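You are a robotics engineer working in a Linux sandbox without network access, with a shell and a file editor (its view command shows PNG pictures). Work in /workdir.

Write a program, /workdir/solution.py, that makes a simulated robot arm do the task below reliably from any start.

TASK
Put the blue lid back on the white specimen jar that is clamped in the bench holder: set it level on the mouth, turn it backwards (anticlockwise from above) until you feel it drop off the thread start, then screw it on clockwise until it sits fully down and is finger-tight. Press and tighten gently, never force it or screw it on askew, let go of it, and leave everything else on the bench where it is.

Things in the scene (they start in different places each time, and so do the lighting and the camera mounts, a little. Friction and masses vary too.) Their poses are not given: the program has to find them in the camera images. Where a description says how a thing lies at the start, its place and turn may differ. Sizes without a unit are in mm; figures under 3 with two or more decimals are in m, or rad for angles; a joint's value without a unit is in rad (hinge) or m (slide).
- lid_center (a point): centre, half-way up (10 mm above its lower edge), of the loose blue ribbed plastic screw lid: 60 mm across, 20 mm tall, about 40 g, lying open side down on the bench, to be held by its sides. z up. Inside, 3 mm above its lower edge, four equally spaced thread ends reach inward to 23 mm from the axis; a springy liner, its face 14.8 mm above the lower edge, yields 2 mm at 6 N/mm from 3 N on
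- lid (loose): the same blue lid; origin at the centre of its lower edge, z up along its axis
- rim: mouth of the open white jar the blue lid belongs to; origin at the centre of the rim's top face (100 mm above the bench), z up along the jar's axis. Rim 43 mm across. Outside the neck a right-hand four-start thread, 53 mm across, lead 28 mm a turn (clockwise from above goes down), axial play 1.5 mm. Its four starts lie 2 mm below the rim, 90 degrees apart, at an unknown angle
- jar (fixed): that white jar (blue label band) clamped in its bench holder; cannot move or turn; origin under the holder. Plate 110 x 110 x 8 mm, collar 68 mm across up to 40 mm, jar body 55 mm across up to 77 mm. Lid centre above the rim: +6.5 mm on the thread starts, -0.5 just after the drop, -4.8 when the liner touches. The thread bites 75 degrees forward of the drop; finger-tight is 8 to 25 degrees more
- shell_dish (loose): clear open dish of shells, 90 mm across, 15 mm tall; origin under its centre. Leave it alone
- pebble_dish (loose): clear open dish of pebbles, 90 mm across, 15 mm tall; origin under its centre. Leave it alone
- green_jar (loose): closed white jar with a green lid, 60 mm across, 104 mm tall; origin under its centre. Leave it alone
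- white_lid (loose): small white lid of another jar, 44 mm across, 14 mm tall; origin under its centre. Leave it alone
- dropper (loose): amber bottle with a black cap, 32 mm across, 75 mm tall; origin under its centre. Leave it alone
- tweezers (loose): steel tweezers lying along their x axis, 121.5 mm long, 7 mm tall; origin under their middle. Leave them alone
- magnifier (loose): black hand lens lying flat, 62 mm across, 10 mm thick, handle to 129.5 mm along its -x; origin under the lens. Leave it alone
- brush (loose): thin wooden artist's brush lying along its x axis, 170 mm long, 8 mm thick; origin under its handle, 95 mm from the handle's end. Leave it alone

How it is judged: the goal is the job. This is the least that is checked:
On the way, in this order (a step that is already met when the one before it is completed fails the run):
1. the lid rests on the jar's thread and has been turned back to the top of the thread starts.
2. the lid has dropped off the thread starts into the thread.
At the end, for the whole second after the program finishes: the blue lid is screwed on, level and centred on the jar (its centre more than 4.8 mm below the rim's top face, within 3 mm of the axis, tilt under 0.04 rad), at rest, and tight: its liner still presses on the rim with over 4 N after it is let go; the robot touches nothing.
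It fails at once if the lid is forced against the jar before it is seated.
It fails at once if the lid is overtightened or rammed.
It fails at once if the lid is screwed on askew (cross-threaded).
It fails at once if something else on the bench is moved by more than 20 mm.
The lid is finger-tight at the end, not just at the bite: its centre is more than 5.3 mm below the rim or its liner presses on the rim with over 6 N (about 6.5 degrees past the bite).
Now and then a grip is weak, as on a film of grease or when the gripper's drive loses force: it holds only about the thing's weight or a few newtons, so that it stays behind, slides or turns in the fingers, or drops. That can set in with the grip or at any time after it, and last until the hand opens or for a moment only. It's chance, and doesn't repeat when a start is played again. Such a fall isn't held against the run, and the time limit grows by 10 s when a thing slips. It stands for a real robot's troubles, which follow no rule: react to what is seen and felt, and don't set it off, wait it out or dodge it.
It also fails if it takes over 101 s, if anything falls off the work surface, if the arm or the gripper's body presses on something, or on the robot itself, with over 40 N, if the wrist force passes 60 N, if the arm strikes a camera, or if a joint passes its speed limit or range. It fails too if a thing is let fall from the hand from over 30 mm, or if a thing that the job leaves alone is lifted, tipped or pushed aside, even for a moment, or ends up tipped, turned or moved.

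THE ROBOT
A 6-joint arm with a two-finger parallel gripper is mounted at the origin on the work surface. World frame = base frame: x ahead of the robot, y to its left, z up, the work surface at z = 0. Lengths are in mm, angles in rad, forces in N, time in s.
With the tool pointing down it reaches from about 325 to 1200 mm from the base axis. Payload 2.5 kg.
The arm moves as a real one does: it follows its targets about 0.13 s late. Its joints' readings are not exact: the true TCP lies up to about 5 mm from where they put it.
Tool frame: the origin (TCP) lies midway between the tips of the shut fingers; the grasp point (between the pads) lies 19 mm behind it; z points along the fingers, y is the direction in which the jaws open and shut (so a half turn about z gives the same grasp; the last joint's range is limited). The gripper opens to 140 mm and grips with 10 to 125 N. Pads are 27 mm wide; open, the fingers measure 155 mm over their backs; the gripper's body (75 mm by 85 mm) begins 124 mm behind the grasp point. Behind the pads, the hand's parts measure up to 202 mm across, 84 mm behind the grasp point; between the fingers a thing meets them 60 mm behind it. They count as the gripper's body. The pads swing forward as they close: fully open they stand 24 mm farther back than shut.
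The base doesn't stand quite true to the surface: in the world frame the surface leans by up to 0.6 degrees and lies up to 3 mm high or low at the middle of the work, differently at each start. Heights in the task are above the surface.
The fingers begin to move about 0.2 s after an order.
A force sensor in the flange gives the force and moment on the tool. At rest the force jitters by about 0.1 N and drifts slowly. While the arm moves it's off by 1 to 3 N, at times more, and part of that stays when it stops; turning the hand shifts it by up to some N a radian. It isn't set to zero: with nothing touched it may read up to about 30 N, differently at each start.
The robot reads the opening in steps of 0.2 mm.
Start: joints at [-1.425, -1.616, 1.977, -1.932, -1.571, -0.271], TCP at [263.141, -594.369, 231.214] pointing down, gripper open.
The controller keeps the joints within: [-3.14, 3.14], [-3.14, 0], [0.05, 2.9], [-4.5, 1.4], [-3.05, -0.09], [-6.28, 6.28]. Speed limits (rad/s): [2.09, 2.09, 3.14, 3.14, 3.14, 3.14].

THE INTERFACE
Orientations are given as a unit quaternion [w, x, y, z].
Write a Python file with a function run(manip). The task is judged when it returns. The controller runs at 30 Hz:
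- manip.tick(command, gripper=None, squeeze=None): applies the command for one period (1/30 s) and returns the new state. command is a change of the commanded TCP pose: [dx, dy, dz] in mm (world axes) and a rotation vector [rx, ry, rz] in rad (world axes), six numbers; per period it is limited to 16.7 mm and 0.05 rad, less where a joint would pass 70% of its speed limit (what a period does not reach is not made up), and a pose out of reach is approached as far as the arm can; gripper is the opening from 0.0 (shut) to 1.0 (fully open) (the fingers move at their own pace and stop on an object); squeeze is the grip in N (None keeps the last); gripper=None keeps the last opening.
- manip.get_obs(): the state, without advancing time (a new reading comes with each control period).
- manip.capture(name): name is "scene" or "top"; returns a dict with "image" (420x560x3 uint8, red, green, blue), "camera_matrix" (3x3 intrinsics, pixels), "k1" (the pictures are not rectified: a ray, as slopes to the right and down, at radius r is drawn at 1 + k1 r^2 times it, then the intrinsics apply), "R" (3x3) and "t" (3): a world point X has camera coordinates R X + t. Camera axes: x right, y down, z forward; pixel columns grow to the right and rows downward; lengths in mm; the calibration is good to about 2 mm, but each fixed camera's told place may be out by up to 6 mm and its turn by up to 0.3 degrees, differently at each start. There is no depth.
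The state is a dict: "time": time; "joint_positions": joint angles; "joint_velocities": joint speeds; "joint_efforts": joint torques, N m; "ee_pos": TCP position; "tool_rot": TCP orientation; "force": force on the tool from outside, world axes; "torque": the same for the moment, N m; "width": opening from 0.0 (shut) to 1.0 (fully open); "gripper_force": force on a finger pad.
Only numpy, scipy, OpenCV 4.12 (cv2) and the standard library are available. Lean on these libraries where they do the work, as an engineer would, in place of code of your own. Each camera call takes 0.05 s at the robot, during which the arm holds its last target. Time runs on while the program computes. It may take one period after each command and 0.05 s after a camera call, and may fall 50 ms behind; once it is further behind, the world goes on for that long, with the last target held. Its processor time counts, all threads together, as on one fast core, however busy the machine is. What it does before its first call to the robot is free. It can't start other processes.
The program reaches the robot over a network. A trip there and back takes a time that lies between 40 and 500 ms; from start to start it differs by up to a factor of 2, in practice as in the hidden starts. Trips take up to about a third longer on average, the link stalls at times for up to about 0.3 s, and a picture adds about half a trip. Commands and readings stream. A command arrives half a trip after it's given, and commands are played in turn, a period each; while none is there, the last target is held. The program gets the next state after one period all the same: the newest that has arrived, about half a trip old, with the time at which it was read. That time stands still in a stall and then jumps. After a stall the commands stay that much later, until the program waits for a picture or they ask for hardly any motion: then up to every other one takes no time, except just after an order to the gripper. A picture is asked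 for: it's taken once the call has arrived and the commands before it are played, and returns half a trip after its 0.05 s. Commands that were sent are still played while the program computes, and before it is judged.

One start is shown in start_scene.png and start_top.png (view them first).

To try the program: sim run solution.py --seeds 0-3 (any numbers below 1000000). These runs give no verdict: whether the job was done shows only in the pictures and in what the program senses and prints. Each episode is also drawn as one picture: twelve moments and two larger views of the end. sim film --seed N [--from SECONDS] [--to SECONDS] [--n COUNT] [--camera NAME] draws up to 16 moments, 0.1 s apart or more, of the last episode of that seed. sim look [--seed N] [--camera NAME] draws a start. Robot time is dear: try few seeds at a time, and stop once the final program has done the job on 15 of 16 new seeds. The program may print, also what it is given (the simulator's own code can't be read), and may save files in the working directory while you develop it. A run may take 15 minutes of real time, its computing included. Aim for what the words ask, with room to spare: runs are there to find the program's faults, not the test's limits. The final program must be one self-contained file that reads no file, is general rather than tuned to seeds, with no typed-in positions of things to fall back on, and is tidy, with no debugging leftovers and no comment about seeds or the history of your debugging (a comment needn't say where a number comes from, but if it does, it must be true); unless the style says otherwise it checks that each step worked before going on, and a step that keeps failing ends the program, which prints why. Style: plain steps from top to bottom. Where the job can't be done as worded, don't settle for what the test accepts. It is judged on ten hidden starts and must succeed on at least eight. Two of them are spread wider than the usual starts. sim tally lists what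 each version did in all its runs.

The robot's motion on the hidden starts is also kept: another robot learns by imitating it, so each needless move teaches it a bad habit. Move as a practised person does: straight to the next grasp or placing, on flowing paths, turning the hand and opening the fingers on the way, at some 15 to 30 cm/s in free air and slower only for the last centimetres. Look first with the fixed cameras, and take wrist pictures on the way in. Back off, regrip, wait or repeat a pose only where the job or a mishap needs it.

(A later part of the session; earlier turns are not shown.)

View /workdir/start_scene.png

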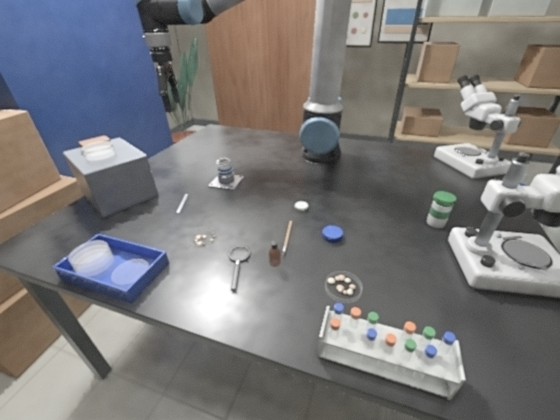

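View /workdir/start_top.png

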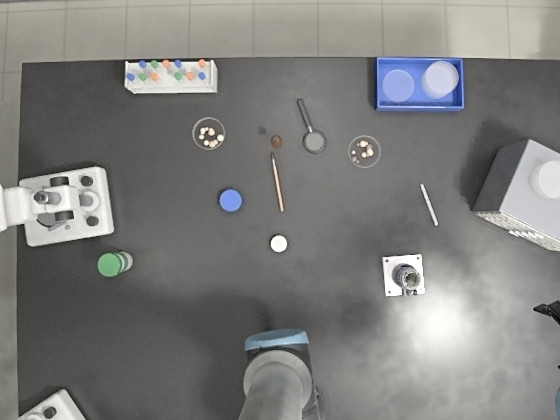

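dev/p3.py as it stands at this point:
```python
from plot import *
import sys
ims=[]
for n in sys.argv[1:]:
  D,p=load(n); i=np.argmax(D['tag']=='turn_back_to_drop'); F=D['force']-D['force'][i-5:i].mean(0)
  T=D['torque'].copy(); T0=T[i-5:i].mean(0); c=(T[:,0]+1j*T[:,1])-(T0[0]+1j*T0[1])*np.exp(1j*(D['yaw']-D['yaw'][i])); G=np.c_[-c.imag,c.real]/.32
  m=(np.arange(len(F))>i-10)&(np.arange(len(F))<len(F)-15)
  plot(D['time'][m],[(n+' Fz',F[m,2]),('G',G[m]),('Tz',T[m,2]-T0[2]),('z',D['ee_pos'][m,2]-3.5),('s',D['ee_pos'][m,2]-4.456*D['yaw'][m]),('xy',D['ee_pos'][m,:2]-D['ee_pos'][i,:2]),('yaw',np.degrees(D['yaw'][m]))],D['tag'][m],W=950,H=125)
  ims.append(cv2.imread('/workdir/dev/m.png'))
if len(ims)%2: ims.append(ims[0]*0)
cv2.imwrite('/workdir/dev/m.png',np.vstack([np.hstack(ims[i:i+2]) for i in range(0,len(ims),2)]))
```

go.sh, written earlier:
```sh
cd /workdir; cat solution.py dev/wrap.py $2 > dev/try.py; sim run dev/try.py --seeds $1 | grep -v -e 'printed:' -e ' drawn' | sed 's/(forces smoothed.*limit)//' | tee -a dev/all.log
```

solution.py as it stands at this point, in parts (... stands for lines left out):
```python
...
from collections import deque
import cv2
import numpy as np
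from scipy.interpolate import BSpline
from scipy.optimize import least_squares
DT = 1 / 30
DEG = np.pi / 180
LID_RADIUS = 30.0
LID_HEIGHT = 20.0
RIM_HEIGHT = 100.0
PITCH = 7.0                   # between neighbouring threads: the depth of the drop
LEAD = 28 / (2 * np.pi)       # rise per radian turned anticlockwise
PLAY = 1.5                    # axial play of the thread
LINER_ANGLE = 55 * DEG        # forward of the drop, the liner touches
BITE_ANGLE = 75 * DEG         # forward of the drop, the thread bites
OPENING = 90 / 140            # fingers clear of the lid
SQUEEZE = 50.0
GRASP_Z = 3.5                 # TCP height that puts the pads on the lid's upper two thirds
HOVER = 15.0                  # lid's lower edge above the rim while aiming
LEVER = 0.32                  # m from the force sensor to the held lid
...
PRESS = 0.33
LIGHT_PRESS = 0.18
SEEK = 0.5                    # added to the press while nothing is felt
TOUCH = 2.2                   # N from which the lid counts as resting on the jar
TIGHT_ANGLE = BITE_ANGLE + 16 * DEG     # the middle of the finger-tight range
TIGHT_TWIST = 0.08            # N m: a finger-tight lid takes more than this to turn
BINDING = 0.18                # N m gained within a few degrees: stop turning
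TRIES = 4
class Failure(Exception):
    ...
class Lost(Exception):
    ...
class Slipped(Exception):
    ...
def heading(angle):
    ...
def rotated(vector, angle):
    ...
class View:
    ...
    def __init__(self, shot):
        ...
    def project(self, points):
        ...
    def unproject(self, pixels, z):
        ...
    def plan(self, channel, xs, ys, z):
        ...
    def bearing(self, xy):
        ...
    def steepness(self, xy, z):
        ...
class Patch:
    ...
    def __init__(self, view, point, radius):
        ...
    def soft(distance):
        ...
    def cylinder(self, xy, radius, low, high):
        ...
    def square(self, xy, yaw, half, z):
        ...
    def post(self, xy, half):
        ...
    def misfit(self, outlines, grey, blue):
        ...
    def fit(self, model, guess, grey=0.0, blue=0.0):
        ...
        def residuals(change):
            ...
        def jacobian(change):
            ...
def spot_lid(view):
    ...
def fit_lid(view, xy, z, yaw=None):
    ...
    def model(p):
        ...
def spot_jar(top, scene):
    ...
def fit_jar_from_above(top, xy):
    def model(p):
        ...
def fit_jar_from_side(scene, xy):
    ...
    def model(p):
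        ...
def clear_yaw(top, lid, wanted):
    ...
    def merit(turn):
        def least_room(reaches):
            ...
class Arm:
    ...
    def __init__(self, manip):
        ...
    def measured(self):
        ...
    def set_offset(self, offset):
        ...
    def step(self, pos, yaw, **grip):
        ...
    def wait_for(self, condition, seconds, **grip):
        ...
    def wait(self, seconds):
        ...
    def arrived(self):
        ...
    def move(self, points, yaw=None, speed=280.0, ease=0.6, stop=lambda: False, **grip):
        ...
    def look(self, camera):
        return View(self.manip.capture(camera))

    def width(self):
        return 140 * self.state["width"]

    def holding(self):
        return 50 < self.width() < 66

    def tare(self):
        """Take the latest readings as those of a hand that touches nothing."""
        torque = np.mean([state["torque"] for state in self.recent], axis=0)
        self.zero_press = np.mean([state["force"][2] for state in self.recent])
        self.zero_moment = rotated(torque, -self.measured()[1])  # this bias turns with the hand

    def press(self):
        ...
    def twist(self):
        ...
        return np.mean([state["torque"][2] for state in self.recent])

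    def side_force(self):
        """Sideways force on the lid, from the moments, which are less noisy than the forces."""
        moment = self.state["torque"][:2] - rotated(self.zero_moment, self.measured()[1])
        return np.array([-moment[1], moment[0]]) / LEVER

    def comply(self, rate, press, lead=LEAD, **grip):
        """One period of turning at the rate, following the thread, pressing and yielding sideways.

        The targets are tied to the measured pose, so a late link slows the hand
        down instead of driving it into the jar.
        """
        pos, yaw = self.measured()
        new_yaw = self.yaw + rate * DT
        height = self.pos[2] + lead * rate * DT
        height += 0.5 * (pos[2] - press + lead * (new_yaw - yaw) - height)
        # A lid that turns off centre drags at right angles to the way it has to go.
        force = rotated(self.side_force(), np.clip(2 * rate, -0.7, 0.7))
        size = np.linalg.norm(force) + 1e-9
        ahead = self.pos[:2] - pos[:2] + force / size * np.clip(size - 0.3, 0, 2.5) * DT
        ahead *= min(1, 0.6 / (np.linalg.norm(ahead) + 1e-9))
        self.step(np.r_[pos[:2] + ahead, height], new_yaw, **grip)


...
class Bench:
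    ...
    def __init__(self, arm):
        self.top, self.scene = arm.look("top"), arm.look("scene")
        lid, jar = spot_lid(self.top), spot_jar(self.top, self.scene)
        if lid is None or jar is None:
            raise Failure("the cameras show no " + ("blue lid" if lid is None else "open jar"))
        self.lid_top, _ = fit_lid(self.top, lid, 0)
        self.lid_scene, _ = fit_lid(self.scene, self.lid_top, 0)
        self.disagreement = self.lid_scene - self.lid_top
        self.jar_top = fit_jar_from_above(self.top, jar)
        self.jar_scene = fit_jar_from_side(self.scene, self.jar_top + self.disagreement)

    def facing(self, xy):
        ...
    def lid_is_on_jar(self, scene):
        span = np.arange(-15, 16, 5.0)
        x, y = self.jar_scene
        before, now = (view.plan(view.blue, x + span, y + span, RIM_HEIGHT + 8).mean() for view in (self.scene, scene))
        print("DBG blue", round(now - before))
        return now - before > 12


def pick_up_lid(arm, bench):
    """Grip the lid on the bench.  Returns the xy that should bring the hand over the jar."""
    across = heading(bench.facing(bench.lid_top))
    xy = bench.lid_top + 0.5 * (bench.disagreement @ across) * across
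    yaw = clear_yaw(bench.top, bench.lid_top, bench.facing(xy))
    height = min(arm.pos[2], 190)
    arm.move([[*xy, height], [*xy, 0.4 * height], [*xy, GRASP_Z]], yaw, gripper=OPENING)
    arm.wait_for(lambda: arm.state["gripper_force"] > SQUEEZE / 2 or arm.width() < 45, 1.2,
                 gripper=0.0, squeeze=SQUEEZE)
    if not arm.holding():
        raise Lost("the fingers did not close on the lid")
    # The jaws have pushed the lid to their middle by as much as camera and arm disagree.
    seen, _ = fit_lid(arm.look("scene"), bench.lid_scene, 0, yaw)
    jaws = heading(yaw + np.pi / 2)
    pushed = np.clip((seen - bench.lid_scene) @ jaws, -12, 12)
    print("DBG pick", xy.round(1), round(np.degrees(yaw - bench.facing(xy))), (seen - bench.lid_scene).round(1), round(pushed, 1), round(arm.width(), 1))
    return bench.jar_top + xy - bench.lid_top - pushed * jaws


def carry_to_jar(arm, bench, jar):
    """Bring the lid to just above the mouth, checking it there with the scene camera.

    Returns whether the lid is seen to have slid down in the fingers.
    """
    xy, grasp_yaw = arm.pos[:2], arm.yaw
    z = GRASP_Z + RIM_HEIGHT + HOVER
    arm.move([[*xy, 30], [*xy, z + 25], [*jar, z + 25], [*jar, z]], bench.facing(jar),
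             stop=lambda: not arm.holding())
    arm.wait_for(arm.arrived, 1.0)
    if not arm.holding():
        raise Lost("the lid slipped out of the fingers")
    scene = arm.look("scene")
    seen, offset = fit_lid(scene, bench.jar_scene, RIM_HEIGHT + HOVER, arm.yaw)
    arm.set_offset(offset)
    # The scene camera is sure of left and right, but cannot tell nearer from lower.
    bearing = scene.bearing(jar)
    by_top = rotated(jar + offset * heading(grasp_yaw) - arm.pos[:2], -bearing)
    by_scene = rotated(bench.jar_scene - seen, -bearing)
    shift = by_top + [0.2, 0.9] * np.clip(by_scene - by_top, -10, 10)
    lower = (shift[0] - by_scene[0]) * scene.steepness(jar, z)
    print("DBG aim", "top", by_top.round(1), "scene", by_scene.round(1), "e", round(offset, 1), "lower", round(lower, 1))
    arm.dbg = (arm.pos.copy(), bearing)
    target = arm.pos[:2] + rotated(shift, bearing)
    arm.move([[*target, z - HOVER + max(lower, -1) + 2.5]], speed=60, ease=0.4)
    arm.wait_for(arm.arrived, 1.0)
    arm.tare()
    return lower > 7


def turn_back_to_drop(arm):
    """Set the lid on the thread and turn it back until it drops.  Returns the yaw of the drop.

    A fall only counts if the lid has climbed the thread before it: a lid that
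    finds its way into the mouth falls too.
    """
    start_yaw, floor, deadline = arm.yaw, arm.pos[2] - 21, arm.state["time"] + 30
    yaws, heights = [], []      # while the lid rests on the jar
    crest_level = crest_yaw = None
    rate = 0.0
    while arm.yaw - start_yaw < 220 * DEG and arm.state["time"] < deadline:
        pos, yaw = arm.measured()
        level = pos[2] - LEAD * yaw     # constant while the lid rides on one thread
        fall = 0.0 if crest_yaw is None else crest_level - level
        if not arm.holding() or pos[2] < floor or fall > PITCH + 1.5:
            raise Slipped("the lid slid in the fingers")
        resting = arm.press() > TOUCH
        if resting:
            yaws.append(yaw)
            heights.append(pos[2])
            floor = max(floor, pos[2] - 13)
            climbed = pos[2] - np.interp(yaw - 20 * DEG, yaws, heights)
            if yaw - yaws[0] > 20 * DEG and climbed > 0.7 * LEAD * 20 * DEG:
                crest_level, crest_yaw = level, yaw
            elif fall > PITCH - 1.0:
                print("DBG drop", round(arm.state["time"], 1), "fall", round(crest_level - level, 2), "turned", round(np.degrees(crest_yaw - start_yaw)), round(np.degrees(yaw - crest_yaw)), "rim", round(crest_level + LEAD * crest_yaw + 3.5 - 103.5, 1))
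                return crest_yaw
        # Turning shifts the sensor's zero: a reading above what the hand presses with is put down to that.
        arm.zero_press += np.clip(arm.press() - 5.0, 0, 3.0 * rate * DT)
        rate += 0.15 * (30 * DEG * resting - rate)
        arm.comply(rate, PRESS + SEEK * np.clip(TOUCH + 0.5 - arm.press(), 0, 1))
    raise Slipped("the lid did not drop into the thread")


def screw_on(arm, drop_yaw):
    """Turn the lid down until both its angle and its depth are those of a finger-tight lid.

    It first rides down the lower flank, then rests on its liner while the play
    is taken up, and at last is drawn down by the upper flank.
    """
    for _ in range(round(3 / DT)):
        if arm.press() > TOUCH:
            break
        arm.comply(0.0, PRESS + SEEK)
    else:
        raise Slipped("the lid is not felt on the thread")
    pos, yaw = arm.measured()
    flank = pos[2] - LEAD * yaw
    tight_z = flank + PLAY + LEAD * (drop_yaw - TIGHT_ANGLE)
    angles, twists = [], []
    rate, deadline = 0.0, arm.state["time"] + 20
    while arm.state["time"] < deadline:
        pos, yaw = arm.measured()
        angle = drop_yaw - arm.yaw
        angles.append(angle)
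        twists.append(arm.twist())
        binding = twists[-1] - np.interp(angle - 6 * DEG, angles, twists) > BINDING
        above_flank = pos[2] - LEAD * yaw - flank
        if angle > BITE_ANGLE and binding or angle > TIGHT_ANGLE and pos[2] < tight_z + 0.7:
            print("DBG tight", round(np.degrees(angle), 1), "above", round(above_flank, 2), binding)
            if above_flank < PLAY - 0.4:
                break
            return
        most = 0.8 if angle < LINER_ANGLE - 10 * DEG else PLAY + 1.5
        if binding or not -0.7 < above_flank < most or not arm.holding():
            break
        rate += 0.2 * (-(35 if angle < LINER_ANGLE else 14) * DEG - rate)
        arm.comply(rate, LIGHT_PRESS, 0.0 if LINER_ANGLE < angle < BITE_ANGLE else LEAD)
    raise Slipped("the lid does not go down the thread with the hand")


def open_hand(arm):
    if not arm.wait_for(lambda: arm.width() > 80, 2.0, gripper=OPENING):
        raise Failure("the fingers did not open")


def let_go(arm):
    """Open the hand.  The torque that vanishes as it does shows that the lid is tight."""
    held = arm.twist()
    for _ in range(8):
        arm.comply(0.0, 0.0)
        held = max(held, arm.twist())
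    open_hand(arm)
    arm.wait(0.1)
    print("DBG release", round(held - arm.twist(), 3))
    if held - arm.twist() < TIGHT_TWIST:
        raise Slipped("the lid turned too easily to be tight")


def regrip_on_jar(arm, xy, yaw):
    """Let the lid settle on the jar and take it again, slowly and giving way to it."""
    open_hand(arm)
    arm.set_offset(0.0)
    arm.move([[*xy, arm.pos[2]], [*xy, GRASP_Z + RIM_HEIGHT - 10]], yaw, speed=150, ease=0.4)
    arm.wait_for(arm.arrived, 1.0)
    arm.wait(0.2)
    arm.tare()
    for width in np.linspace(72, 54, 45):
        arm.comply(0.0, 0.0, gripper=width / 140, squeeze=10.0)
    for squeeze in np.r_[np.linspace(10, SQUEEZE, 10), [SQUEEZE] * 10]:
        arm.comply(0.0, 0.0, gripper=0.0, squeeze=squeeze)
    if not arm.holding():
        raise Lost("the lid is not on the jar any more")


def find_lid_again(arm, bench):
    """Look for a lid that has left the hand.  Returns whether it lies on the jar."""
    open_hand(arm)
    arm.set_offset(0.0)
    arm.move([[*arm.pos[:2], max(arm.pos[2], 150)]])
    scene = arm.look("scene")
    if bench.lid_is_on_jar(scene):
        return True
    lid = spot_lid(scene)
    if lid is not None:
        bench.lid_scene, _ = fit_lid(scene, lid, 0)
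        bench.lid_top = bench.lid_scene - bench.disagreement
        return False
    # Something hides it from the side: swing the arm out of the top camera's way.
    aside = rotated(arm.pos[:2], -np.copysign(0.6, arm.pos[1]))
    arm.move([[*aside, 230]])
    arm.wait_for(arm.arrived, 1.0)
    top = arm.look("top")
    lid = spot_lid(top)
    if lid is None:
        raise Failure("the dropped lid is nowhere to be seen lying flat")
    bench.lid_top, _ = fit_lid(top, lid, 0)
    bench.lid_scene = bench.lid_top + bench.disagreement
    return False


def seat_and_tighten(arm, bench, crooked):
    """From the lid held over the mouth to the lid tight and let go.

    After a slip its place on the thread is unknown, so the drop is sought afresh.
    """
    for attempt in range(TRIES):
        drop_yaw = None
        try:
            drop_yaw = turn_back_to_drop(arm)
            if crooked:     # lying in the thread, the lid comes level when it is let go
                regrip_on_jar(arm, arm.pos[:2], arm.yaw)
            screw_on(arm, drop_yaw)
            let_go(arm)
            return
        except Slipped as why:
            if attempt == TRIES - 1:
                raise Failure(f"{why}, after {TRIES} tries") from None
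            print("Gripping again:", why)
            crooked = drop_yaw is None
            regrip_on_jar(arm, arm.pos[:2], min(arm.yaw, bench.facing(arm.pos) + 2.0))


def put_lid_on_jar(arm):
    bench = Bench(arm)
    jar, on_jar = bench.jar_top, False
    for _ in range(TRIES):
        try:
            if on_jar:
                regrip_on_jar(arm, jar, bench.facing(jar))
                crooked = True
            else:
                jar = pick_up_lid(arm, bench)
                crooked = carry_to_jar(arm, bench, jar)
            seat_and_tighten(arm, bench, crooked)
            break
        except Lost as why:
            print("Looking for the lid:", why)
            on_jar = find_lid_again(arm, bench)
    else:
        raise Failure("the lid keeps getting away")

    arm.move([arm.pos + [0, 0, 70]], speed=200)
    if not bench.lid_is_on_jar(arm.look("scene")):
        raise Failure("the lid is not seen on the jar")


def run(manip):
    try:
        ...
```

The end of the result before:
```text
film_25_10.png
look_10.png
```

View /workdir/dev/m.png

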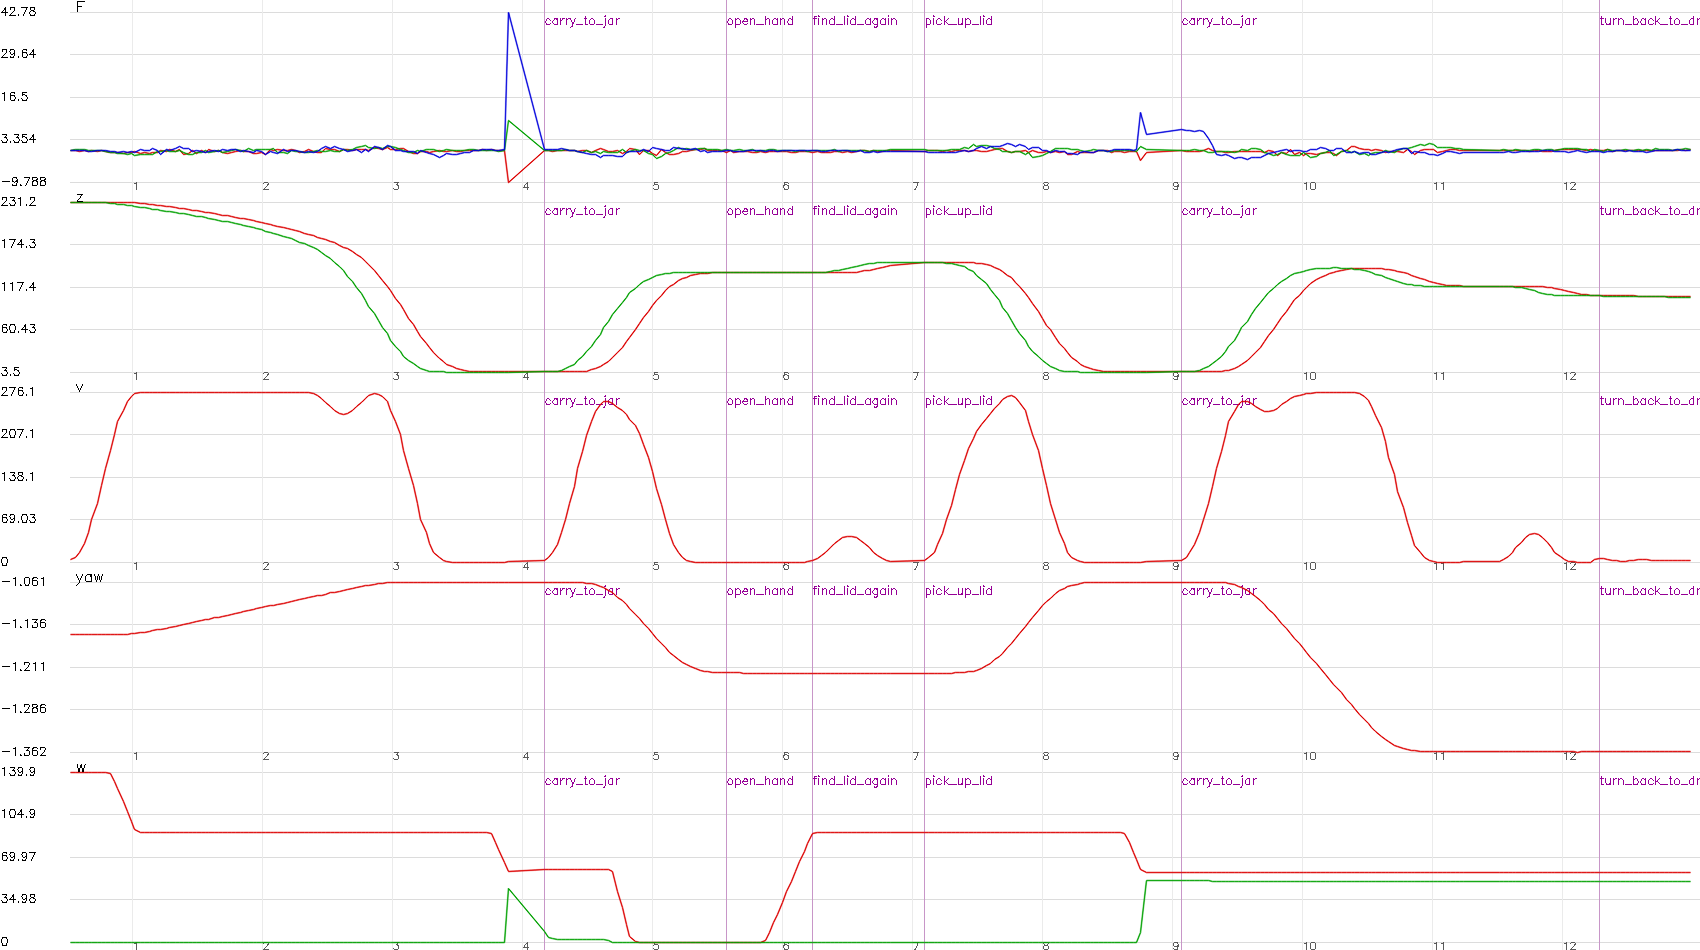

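```bash
cd /workdir; cp solution.py dev/v_dbg.py; python3 - <<'E'
s=open('solution.py').read()
s=''.join(l for l in s.splitlines(True) if '"DBG' not in l and 'arm.dbg' not in l)
def rep(a,b):
    global s
    assert s.count(a)==1,a
    s=s.replace(a,b)
def between(a,b,new):
    global s
    i=s.index(a); j=s.index(b,i); s=s[:i]+new+s[j:]
rep('''        return View(self.manip.capture(camera))
''','''        view = View(self.manip.capture(camera))
        self.state = self.manip.get_obs()
        return view
''')
rep('''    def tare(self):''','''    def firm(self):
        return self.holding() and self.state["gripper_force"] > SQUEEZE / 2

    def tare(self):''')
rep("def comply(self, rate, press, lead=LEAD, **grip):",'def comply(self, rate, press, track=lambda yaw: LEAD * yaw, **grip):')
rep('''following the thread, pressing and yielding sideways.

        The targets are tied to the measured pose, so a late link slows the hand
        down instead of driving it into the jar.''','''pressing down and yielding sideways.

        track(yaw) is the lid's expected height, up to a constant.  The targets are tied to the
        measured pose, so a late link slows the hand down instead of driving it into the jar.''')
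rep("self.pos[2] + lead * rate * DT","self.pos[2] + track(new_yaw) - track(self.yaw)")
rep("lead * (new_yaw - yaw)","track(new_yaw) - track(yaw)")
rep("self.disagreement = self.lid_scene - self.lid_top","self.disagreement = np.clip(self.lid_scene - self.lid_top, -18, 18)")
between('''    arm.wait_for(lambda: arm.state["gripper_force"] > SQUEEZE / 2''',"    jaws = heading",'''    for _ in range(TRIES):
        arm.wait_for(lambda: arm.firm() or arm.width() < 45, 1.2, gripper=0.0, squeeze=SQUEEZE)
        if not arm.holding():
            raise Lost("the fingers did not close on the lid")
        scene = arm.look("scene")
        if arm.firm():
            break
        print("Gripping again: the grip is weak")
        open_hand(arm)
    else:
        raise Failure("the grip stays weak")
    # The jaws have pushed the lid to their middle by as much as camera and arm disagree.
    seen, _ = fit_lid(scene, bench.lid_scene, 0, yaw)
''')
rep('''    Returns whether the lid is seen to have slid down in the fingers.
    """
''','''    Returns whether the lid may have shifted in the fingers on the way.
    """
    def lost():
        nonlocal weakened
        weakened |= not arm.firm()
        return not arm.holding()

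    weakened = False
''')
rep('''bench.facing(jar),
             stop=lambda: not arm.holding())
    arm.wait_for(arm.arrived, 1.0)
    if not arm.holding():
''','''bench.facing(jar), stop=lost)
    arm.wait_for(arm.arrived, 1.0)
    if lost():
''')
rep('''speed=60, ease=0.4)
    arm.wait_for(arm.arrived, 1.0)
    arm.tare()
    return lower > 7''','''speed=60, ease=0.4, stop=lost)
    arm.wait_for(arm.arrived, 1.0)
    if lost():
        raise Lost("the lid slipped out of the fingers")
    arm.tare()
    return weakened or lower > 7''')
rep('''        if not arm.holding() or pos[2] < floor or fall > PITCH + 1.5:
            raise Slipped("the lid slid in the fingers")
''','''        if pos[2] < floor or fall > PITCH + 1.5:
            raise Slipped("the lid slid in the fingers")
        if not arm.holding() or (yaws and not arm.firm()):
            raise Slipped("the grip gave way")
''')
rep('''                return crest_yaw
''','''                print(f"The lid dropped {fall:.1f} mm after {(crest_yaw - start_yaw) / DEG:.0f} degrees backwards.")
                return crest_yaw
''')
between("def screw_on","def open_hand",'''def screw_on(arm, drop_yaw):
    """Turn the lid down until both its angle and its depth are those of a finger-tight lid."""
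    def track(yaw):
        """It rides down the lower flank, rests on its liner through the play, and is drawn down by the upper flank."""
        return LEAD * (yaw + np.clip(drop_yaw - yaw, LINER_ANGLE, BITE_ANGLE))

    for _ in range(round(3 / DT)):
        if arm.press() > TOUCH:
            break
        arm.comply(0.0, PRESS + SEEK / 2)
    else:
        raise Slipped("the lid is not felt on the thread")
    pos, yaw = arm.measured()
    flank = pos[2] - LEAD * yaw
    angles, twists = [], []
    rate, deadline = 0.0, arm.state["time"] + 20
    while arm.state["time"] < deadline and arm.firm():
        pos, yaw = arm.measured()
        angle = drop_yaw - arm.yaw
        angles.append(angle)
        twists.append(arm.twist())
        binding = twists[-1] - np.interp(angle - 6 * DEG, angles, twists) > BINDING
        above_flank = pos[2] - LEAD * yaw - flank
        # A lid that stays higher than the play and the give of the grip allow is behind the hand.
        behind = max(above_flank - PLAY - 0.45, 0) / LEAD
        if angle - behind > TIGHT_ANGLE or (binding and angle > BITE_ANGLE):
            if above_flank < PLAY - 0.4:
                break
            print(f"Screwed on {angle / DEG:.0f} degrees from the drop, {above_flank:.1f} mm of play taken up.")
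            return
        if binding or not -0.7 < above_flank < (0.8 if angle < LINER_ANGLE - 10 * DEG else 2 * PLAY):
            break
        rate += 0.2 * (-(35 if angle < LINER_ANGLE else 14) * DEG - rate)
        arm.comply(rate, LIGHT_PRESS, track)
    raise Slipped("the lid does not go down the thread with the hand")


''')
rep('''    if held - arm.twist() < TIGHT_TWIST:
        raise Slipped("the lid turned too easily to be tight")
''','''    torque = held - arm.twist()
    if torque < TIGHT_TWIST:
        raise Slipped("the lid turned too easily to be tight")
    print(f"Tightened with {torque:.2f} N m.")
''')
rep('''    arm.move([[*arm.pos[:2], max(arm.pos[2], 150)]])
''','''    if arm.pos[2] < RIM_HEIGHT + 30:
        arm.move([[*arm.pos[:2], RIM_HEIGHT + 50]])
''')
# the steps in the order in which they are used
i=s.index("def open_hand"); j=s.index("def let_go"); oh=s[i:j]; s=s[:i]+s[j:]
rep("def pick_up_lid",oh+"def pick_up_lid")
rep("def regrip_on_jar","# ---------------------------------------------------------------- mishaps\n\ndef regrip_on_jar")
rep("def seat_and_tighten","# ---------------------------------------------------------------- the job\n\ndef seat_and_tighten")
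rep("    arm.move([arm.pos + [0, 0, 70]], speed=200)\n","    arm.move([arm.pos + [0, 0, 70]], speed=200)\n")
open('solution.py','w').write(s)
E
sed -n '/the steps/,$p' solution.py; bash dev/go.sh 11-14 | tee dev/last; cd dev; python3 p3.py $(grep 'DBG log' last | awk '{print $3}')
```

View /workdir/dev/m.png

```text
# ---------------------------------------------------------------- the steps

class Bench:
    """Where each camera sees the jar and the lid; their frames differ by several millimetres."""

    def __init__(self, arm):
        self.top, self.scene = arm.look("top"), arm.look("scene")
        lid, jar = spot_lid(self.top), spot_jar(self.top, self.scene)
        if lid is None or jar is None:
            raise Failure("the cameras show no " + ("blue lid" if lid is None else "open jar"))
        self.lid_top, _ = fit_lid(self.top, lid, 0)
        self.lid_scene, _ = fit_lid(self.scene, self.lid_top, 0)
        self.disagreement = np.clip(self.lid_scene - self.lid_top, -18, 18)
        self.jar_top = fit_jar_from_above(self.top, jar)
        self.jar_scene = fit_jar_from_side(self.scene, self.jar_top + self.disagreement)

    def facing(self, xy):
        """The hand yaw that shows the scene camera one pad in front of the lid."""
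        return self.scene.bearing(xy) - np.pi / 2

    def lid_is_on_jar(self, scene):
        span = np.arange(-15, 16, 5.0)
        x, y = self.jar_scene
        before, now = (view.plan(view.blue, x + span, y + span, RIM_HEIGHT + 8).mean() for view in (self.scene, scene))
        return now - before > 12


def open_hand(arm):
    if not arm.wait_for(lambda: arm.width() > 80, 2.0, gripper=OPENING):
        raise Failure("the fingers did not open")


def pick_up_lid(arm, bench):
    """Grip the lid on the bench.  Returns the xy that should bring the hand over the jar."""
    across = heading(bench.facing(bench.lid_top))
    xy = bench.lid_top + 0.5 * (bench.disagreement @ across) * across
    yaw = clear_yaw(bench.top, bench.lid_top, bench.facing(xy))
    height = min(arm.pos[2], 190)
    arm.move([[*xy, height], [*xy, 0.4 * height], [*xy, GRASP_Z]], yaw, gripper=OPENING)
    for _ in range(TRIES):
        arm.wait_for(lambda: arm.firm() or arm.width() < 45, 1.2, gripper=0.0, squeeze=SQUEEZE)
        if not arm.holding():
            raise Lost("the fingers did not close on the lid")
        scene = arm.look("scene")
        if arm.firm():
            break
        print("Gripping again: the grip is weak")
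        open_hand(arm)
    else:
        raise Failure("the grip stays weak")
    # The jaws have pushed the lid to their middle by as much as camera and arm disagree.
    seen, _ = fit_lid(scene, bench.lid_scene, 0, yaw)
    jaws = heading(yaw + np.pi / 2)
    pushed = np.clip((seen - bench.lid_scene) @ jaws, -12, 12)
    return bench.jar_top + xy - bench.lid_top - pushed * jaws


def carry_to_jar(arm, bench, jar):
    """Bring the lid to just above the mouth, checking it there with the scene camera.

    Returns whether the lid may have shifted in the fingers on the way.
    """
    def lost():
        nonlocal weakened
        weakened |= not arm.firm()
        return not arm.holding()

    weakened = False
    xy, grasp_yaw = arm.pos[:2], arm.yaw
    z = GRASP_Z + RIM_HEIGHT + HOVER
    arm.move([[*xy, 30], [*xy, z + 25], [*jar, z + 25], [*jar, z]], bench.facing(jar), stop=lost)
    arm.wait_for(arm.arrived, 1.0)
    if lost():
        raise Lost("the lid slipped out of the fingers")
    scene = arm.look("scene")
    seen, offset = fit_lid(scene, bench.jar_scene, RIM_HEIGHT + HOVER, arm.yaw)
    arm.set_offset(offset)
    # The scene camera is sure of left and right, but cannot tell nearer from lower.
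    bearing = scene.bearing(jar)
    by_top = rotated(jar + offset * heading(grasp_yaw) - arm.pos[:2], -bearing)
    by_scene = rotated(bench.jar_scene - seen, -bearing)
    shift = by_top + [0.2, 0.9] * np.clip(by_scene - by_top, -10, 10)
    lower = (shift[0] - by_scene[0]) * scene.steepness(jar, z)
    target = arm.pos[:2] + rotated(shift, bearing)
    arm.move([[*target, z - HOVER + max(lower, -1) + 2.5]], speed=60, ease=0.4, stop=lost)
    arm.wait_for(arm.arrived, 1.0)
    if lost():
        raise Lost("the lid slipped out of the fingers")
    arm.tare()
    return weakened or lower > 7


def turn_back_to_drop(arm):
    """Set the lid on the thread and turn it back until it drops.  Returns the yaw of the drop.

    A fall only counts if the lid has climbed the thread before it: a lid that
    finds its way into the mouth falls too.
    """
    start_yaw, floor, deadline = arm.yaw, arm.pos[2] - 21, arm.state["time"] + 30
    yaws, heights = [], []      # while the lid rests on the jar
    crest_level = crest_yaw = None
    rate = 0.0
    while arm.yaw - start_yaw < 220 * DEG and arm.state["time"] < deadline:
        pos, yaw = arm.measured()
        level = pos[2] - LEAD * yaw     # constant while the lid rides on one thread
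        fall = 0.0 if crest_yaw is None else crest_level - level
        if pos[2] < floor or fall > PITCH + 1.5:
            raise Slipped("the lid slid in the fingers")
        if not arm.holding() or (yaws and not arm.firm()):
            raise Slipped("the grip gave way")
        resting = arm.press() > TOUCH
        if resting:
            yaws.append(yaw)
            heights.append(pos[2])
            floor = max(floor, pos[2] - 13)
            climbed = pos[2] - np.interp(yaw - 20 * DEG, yaws, heights)
            if yaw - yaws[0] > 20 * DEG and climbed > 0.7 * LEAD * 20 * DEG:
                crest_level, crest_yaw = level, yaw
            elif fall > PITCH - 1.0:
                print(f"The lid dropped {fall:.1f} mm after {(crest_yaw - start_yaw) / DEG:.0f} degrees backwards.")
                return crest_yaw
        # Turning shifts the sensor's zero: a reading above what the hand presses with is put down to that.
        arm.zero_press += np.clip(arm.press() - 5.0, 0, 3.0 * rate * DT)
        rate += 0.15 * (30 * DEG * resting - rate)
        arm.comply(rate, PRESS + SEEK * np.clip(TOUCH + 0.5 - arm.press(), 0, 1))
    raise Slipped("the lid did not drop into the thread")


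def screw_on(arm, drop_yaw):
    """Turn the lid down until both its angle and its depth are those of a finger-tight lid."""
    def track(yaw):
        """It rides down the lower flank, rests on its liner through the play, and is drawn down by the upper flank."""
        return LEAD * (yaw + np.clip(drop_yaw - yaw, LINER_ANGLE, BITE_ANGLE))

    for _ in range(round(3 / DT)):
        if arm.press() > TOUCH:
            break
        arm.comply(0.0, PRESS + SEEK / 2)
    else:
        raise Slipped("the lid is not felt on the thread")
    pos, yaw = arm.measured()
    flank = pos[2] - LEAD * yaw
    angles, twists = [], []
    rate, deadline = 0.0, arm.state["time"] + 20
    while arm.state["time"] < deadline and arm.firm():
        pos, yaw = arm.measured()
        angle = drop_yaw - arm.yaw
        angles.append(angle)
        twists.append(arm.twist())
        binding = twists[-1] - np.interp(angle - 6 * DEG, angles, twists) > BINDING
        above_flank = pos[2] - LEAD * yaw - flank
        # A lid that stays higher than the play and the give of the grip allow is behind the hand.
        behind = max(above_flank - PLAY - 0.45, 0) / LEAD
        if angle - behind > TIGHT_ANGLE or (binding and angle > BITE_ANGLE):
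            if above_flank < PLAY - 0.4:
                break
            print(f"Screwed on {angle / DEG:.0f} degrees from the drop, {above_flank:.1f} mm of play taken up.")
            return
        if binding or not -0.7 < above_flank < (0.8 if angle < LINER_ANGLE - 10 * DEG else 2 * PLAY):
            break
        rate += 0.2 * (-(35 if angle < LINER_ANGLE else 14) * DEG - rate)
        arm.comply(rate, LIGHT_PRESS, track)
    raise Slipped("the lid does not go down the thread with the hand")


def let_go(arm):
    """Open the hand.  The torque that vanishes as it does shows that the lid is tight."""
    held = arm.twist()
    for _ in range(8):
        arm.comply(0.0, 0.0)
        held = max(held, arm.twist())
    open_hand(arm)
    arm.wait(0.1)
    torque = held - arm.twist()
    if torque < TIGHT_TWIST:
        raise Slipped("the lid turned too easily to be tight")
    print(f"Tightened with {torque:.2f} N m.")


# ---------------------------------------------------------------- mishaps

def regrip_on_jar(arm, xy, yaw):
    """Let the lid settle on the jar and take it again, slowly and giving way to it."""
    open_hand(arm)
    arm.set_offset(0.0)
    arm.move([[*xy, arm.pos[2]], [*xy, GRASP_Z + RIM_HEIGHT - 10]], yaw, speed=150, ease=0.4)
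    arm.wait_for(arm.arrived, 1.0)
    arm.wait(0.2)
    arm.tare()
    for width in np.linspace(72, 54, 45):
        arm.comply(0.0, 0.0, gripper=width / 140, squeeze=10.0)
    for squeeze in np.r_[np.linspace(10, SQUEEZE, 10), [SQUEEZE] * 10]:
        arm.comply(0.0, 0.0, gripper=0.0, squeeze=squeeze)
    if not arm.holding():
        raise Lost("the lid is not on the jar any more")


def find_lid_again(arm, bench):
    """Look for a lid that has left the hand.  Returns whether it lies on the jar."""
    open_hand(arm)
    arm.set_offset(0.0)
    if arm.pos[2] < RIM_HEIGHT + 30:
        arm.move([[*arm.pos[:2], RIM_HEIGHT + 50]])
    scene = arm.look("scene")
    if bench.lid_is_on_jar(scene):
        return True
    lid = spot_lid(scene)
    if lid is not None:
        bench.lid_scene, _ = fit_lid(scene, lid, 0)
        bench.lid_top = bench.lid_scene - bench.disagreement
        return False
    # Something hides it from the side: swing the arm out of the top camera's way.
    aside = rotated(arm.pos[:2], -np.copysign(0.6, arm.pos[1]))
    arm.move([[*aside, 230]])
    arm.wait_for(arm.arrived, 1.0)
    top = arm.look("top")
    lid = spot_lid(top)
    if lid is None:
        raise Failure("the dropped lid is nowhere to be seen lying flat")
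    bench.lid_top, _ = fit_lid(top, lid, 0)
    bench.lid_scene = bench.lid_top + bench.disagreement
    return False


# ---------------------------------------------------------------- the job

def seat_and_tighten(arm, bench, crooked):
    """From the lid held over the mouth to the lid tight and let go.

    After a slip its place on the thread is unknown, so the drop is sought afresh.
    """
    for attempt in range(TRIES):
        drop_yaw = None
        try:
            drop_yaw = turn_back_to_drop(arm)
            if crooked:     # lying in the thread, the lid comes level when it is let go
                regrip_on_jar(arm, arm.pos[:2], arm.yaw)
            screw_on(arm, drop_yaw)
            let_go(arm)
            return
        except Slipped as why:
            if attempt == TRIES - 1:
                raise Failure(f"{why}, after {TRIES} tries") from None
            print("Gripping again:", why)
            crooked = drop_yaw is None
            regrip_on_jar(arm, arm.pos[:2], min(arm.yaw, bench.facing(arm.pos) + 2.0))


def put_lid_on_jar(arm):
    bench = Bench(arm)
    jar, on_jar = bench.jar_top, False
    for _ in range(TRIES):
        try:
            if on_jar:
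                regrip_on_jar(arm, jar, bench.facing(jar))
                crooked = True
            else:
                jar = pick_up_lid(arm, bench)
                crooked = carry_to_jar(arm, bench, jar)
            seat_and_tighten(arm, bench, crooked)
            break
        except Lost as why:
            print("Looking for the lid:", why)
            on_jar = find_lid_again(arm, bench)
    else:
        raise Failure("the lid keeps getting away")

    arm.move([arm.pos + [0, 0, 70]], speed=200)
    if not bench.lid_is_on_jar(arm.look("scene")):
        raise Failure("the lid is not seen on the jar")


def run(manip):
    try:
        put_lid_on_jar(Arm(manip))
        print("The lid is on and finger-tight.")
    except Failure as why:
        print("Stopped:", why)
seed 11: stopped at 32.19 s: the force at the wrist passed 60 N (32.19 s, 0.31 s of it while the program computed)
  peaks : {'wrist_N': 64.08, 'joint_speed': 0.37}
    /workdir/dev/try.py:271: RuntimeWarning: overflow encountered in multiply
      room = 2 * cv2.distanceTransform((~things).astype(np.uint8), cv2.DIST_L2, 5)
    Gripping again: the grip gave way
    The lid dropped 6.0 mm after 142 degrees backwards.
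    Gripping again: the lid does not go down the thread with the hand
    DBG log r03952
seed 12: ran (27.01 s, 0.32 s of it while the program computed)
  peaks : {'wrist_N': 12.84, 'joint_speed': 0.32}
    The lid dropped 6.8 mm after 64 degrees backwards.
    Screwed on 91 degrees from the drop, 1.4 mm of play taken up.
    Tightened with 0.13 N m.
    The lid is on and finger-tight.
    DBG log r02240
seed 13: ran (46.21 s, 0.21 s of it while the program computed)
  peaks : {'wrist_N': 14.21, 'joint_speed': 0.28}
    Gripping again: the lid slid in the fingers
    The lid dropped 6.9 mm after 47 degrees backwards.
    Gripping again: the lid is not felt on the thread
    The lid dropped 6.8 mm after 77 degrees backwards.
    Screwed on 91 degrees from the drop, 1.7 mm of play taken up.
    Tightened with 0.13 N m.
    The lid is on and finger-tight.
    DBG log r01410
seed 14: ran (25.04 s, 0.49 s of it while the program computed)
  peaks : {'wrist_N': 12.15, 'joint_speed': 0.26}
    The lid dropped 6.8 mm after 54 degrees backwards.
    Screwed on 91 degrees from the drop, 1.7 mm of play taken up.
    Tightened with 0.17 N m.
    The lid is on and finger-tight.
    DBG log r03276
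4 run
```

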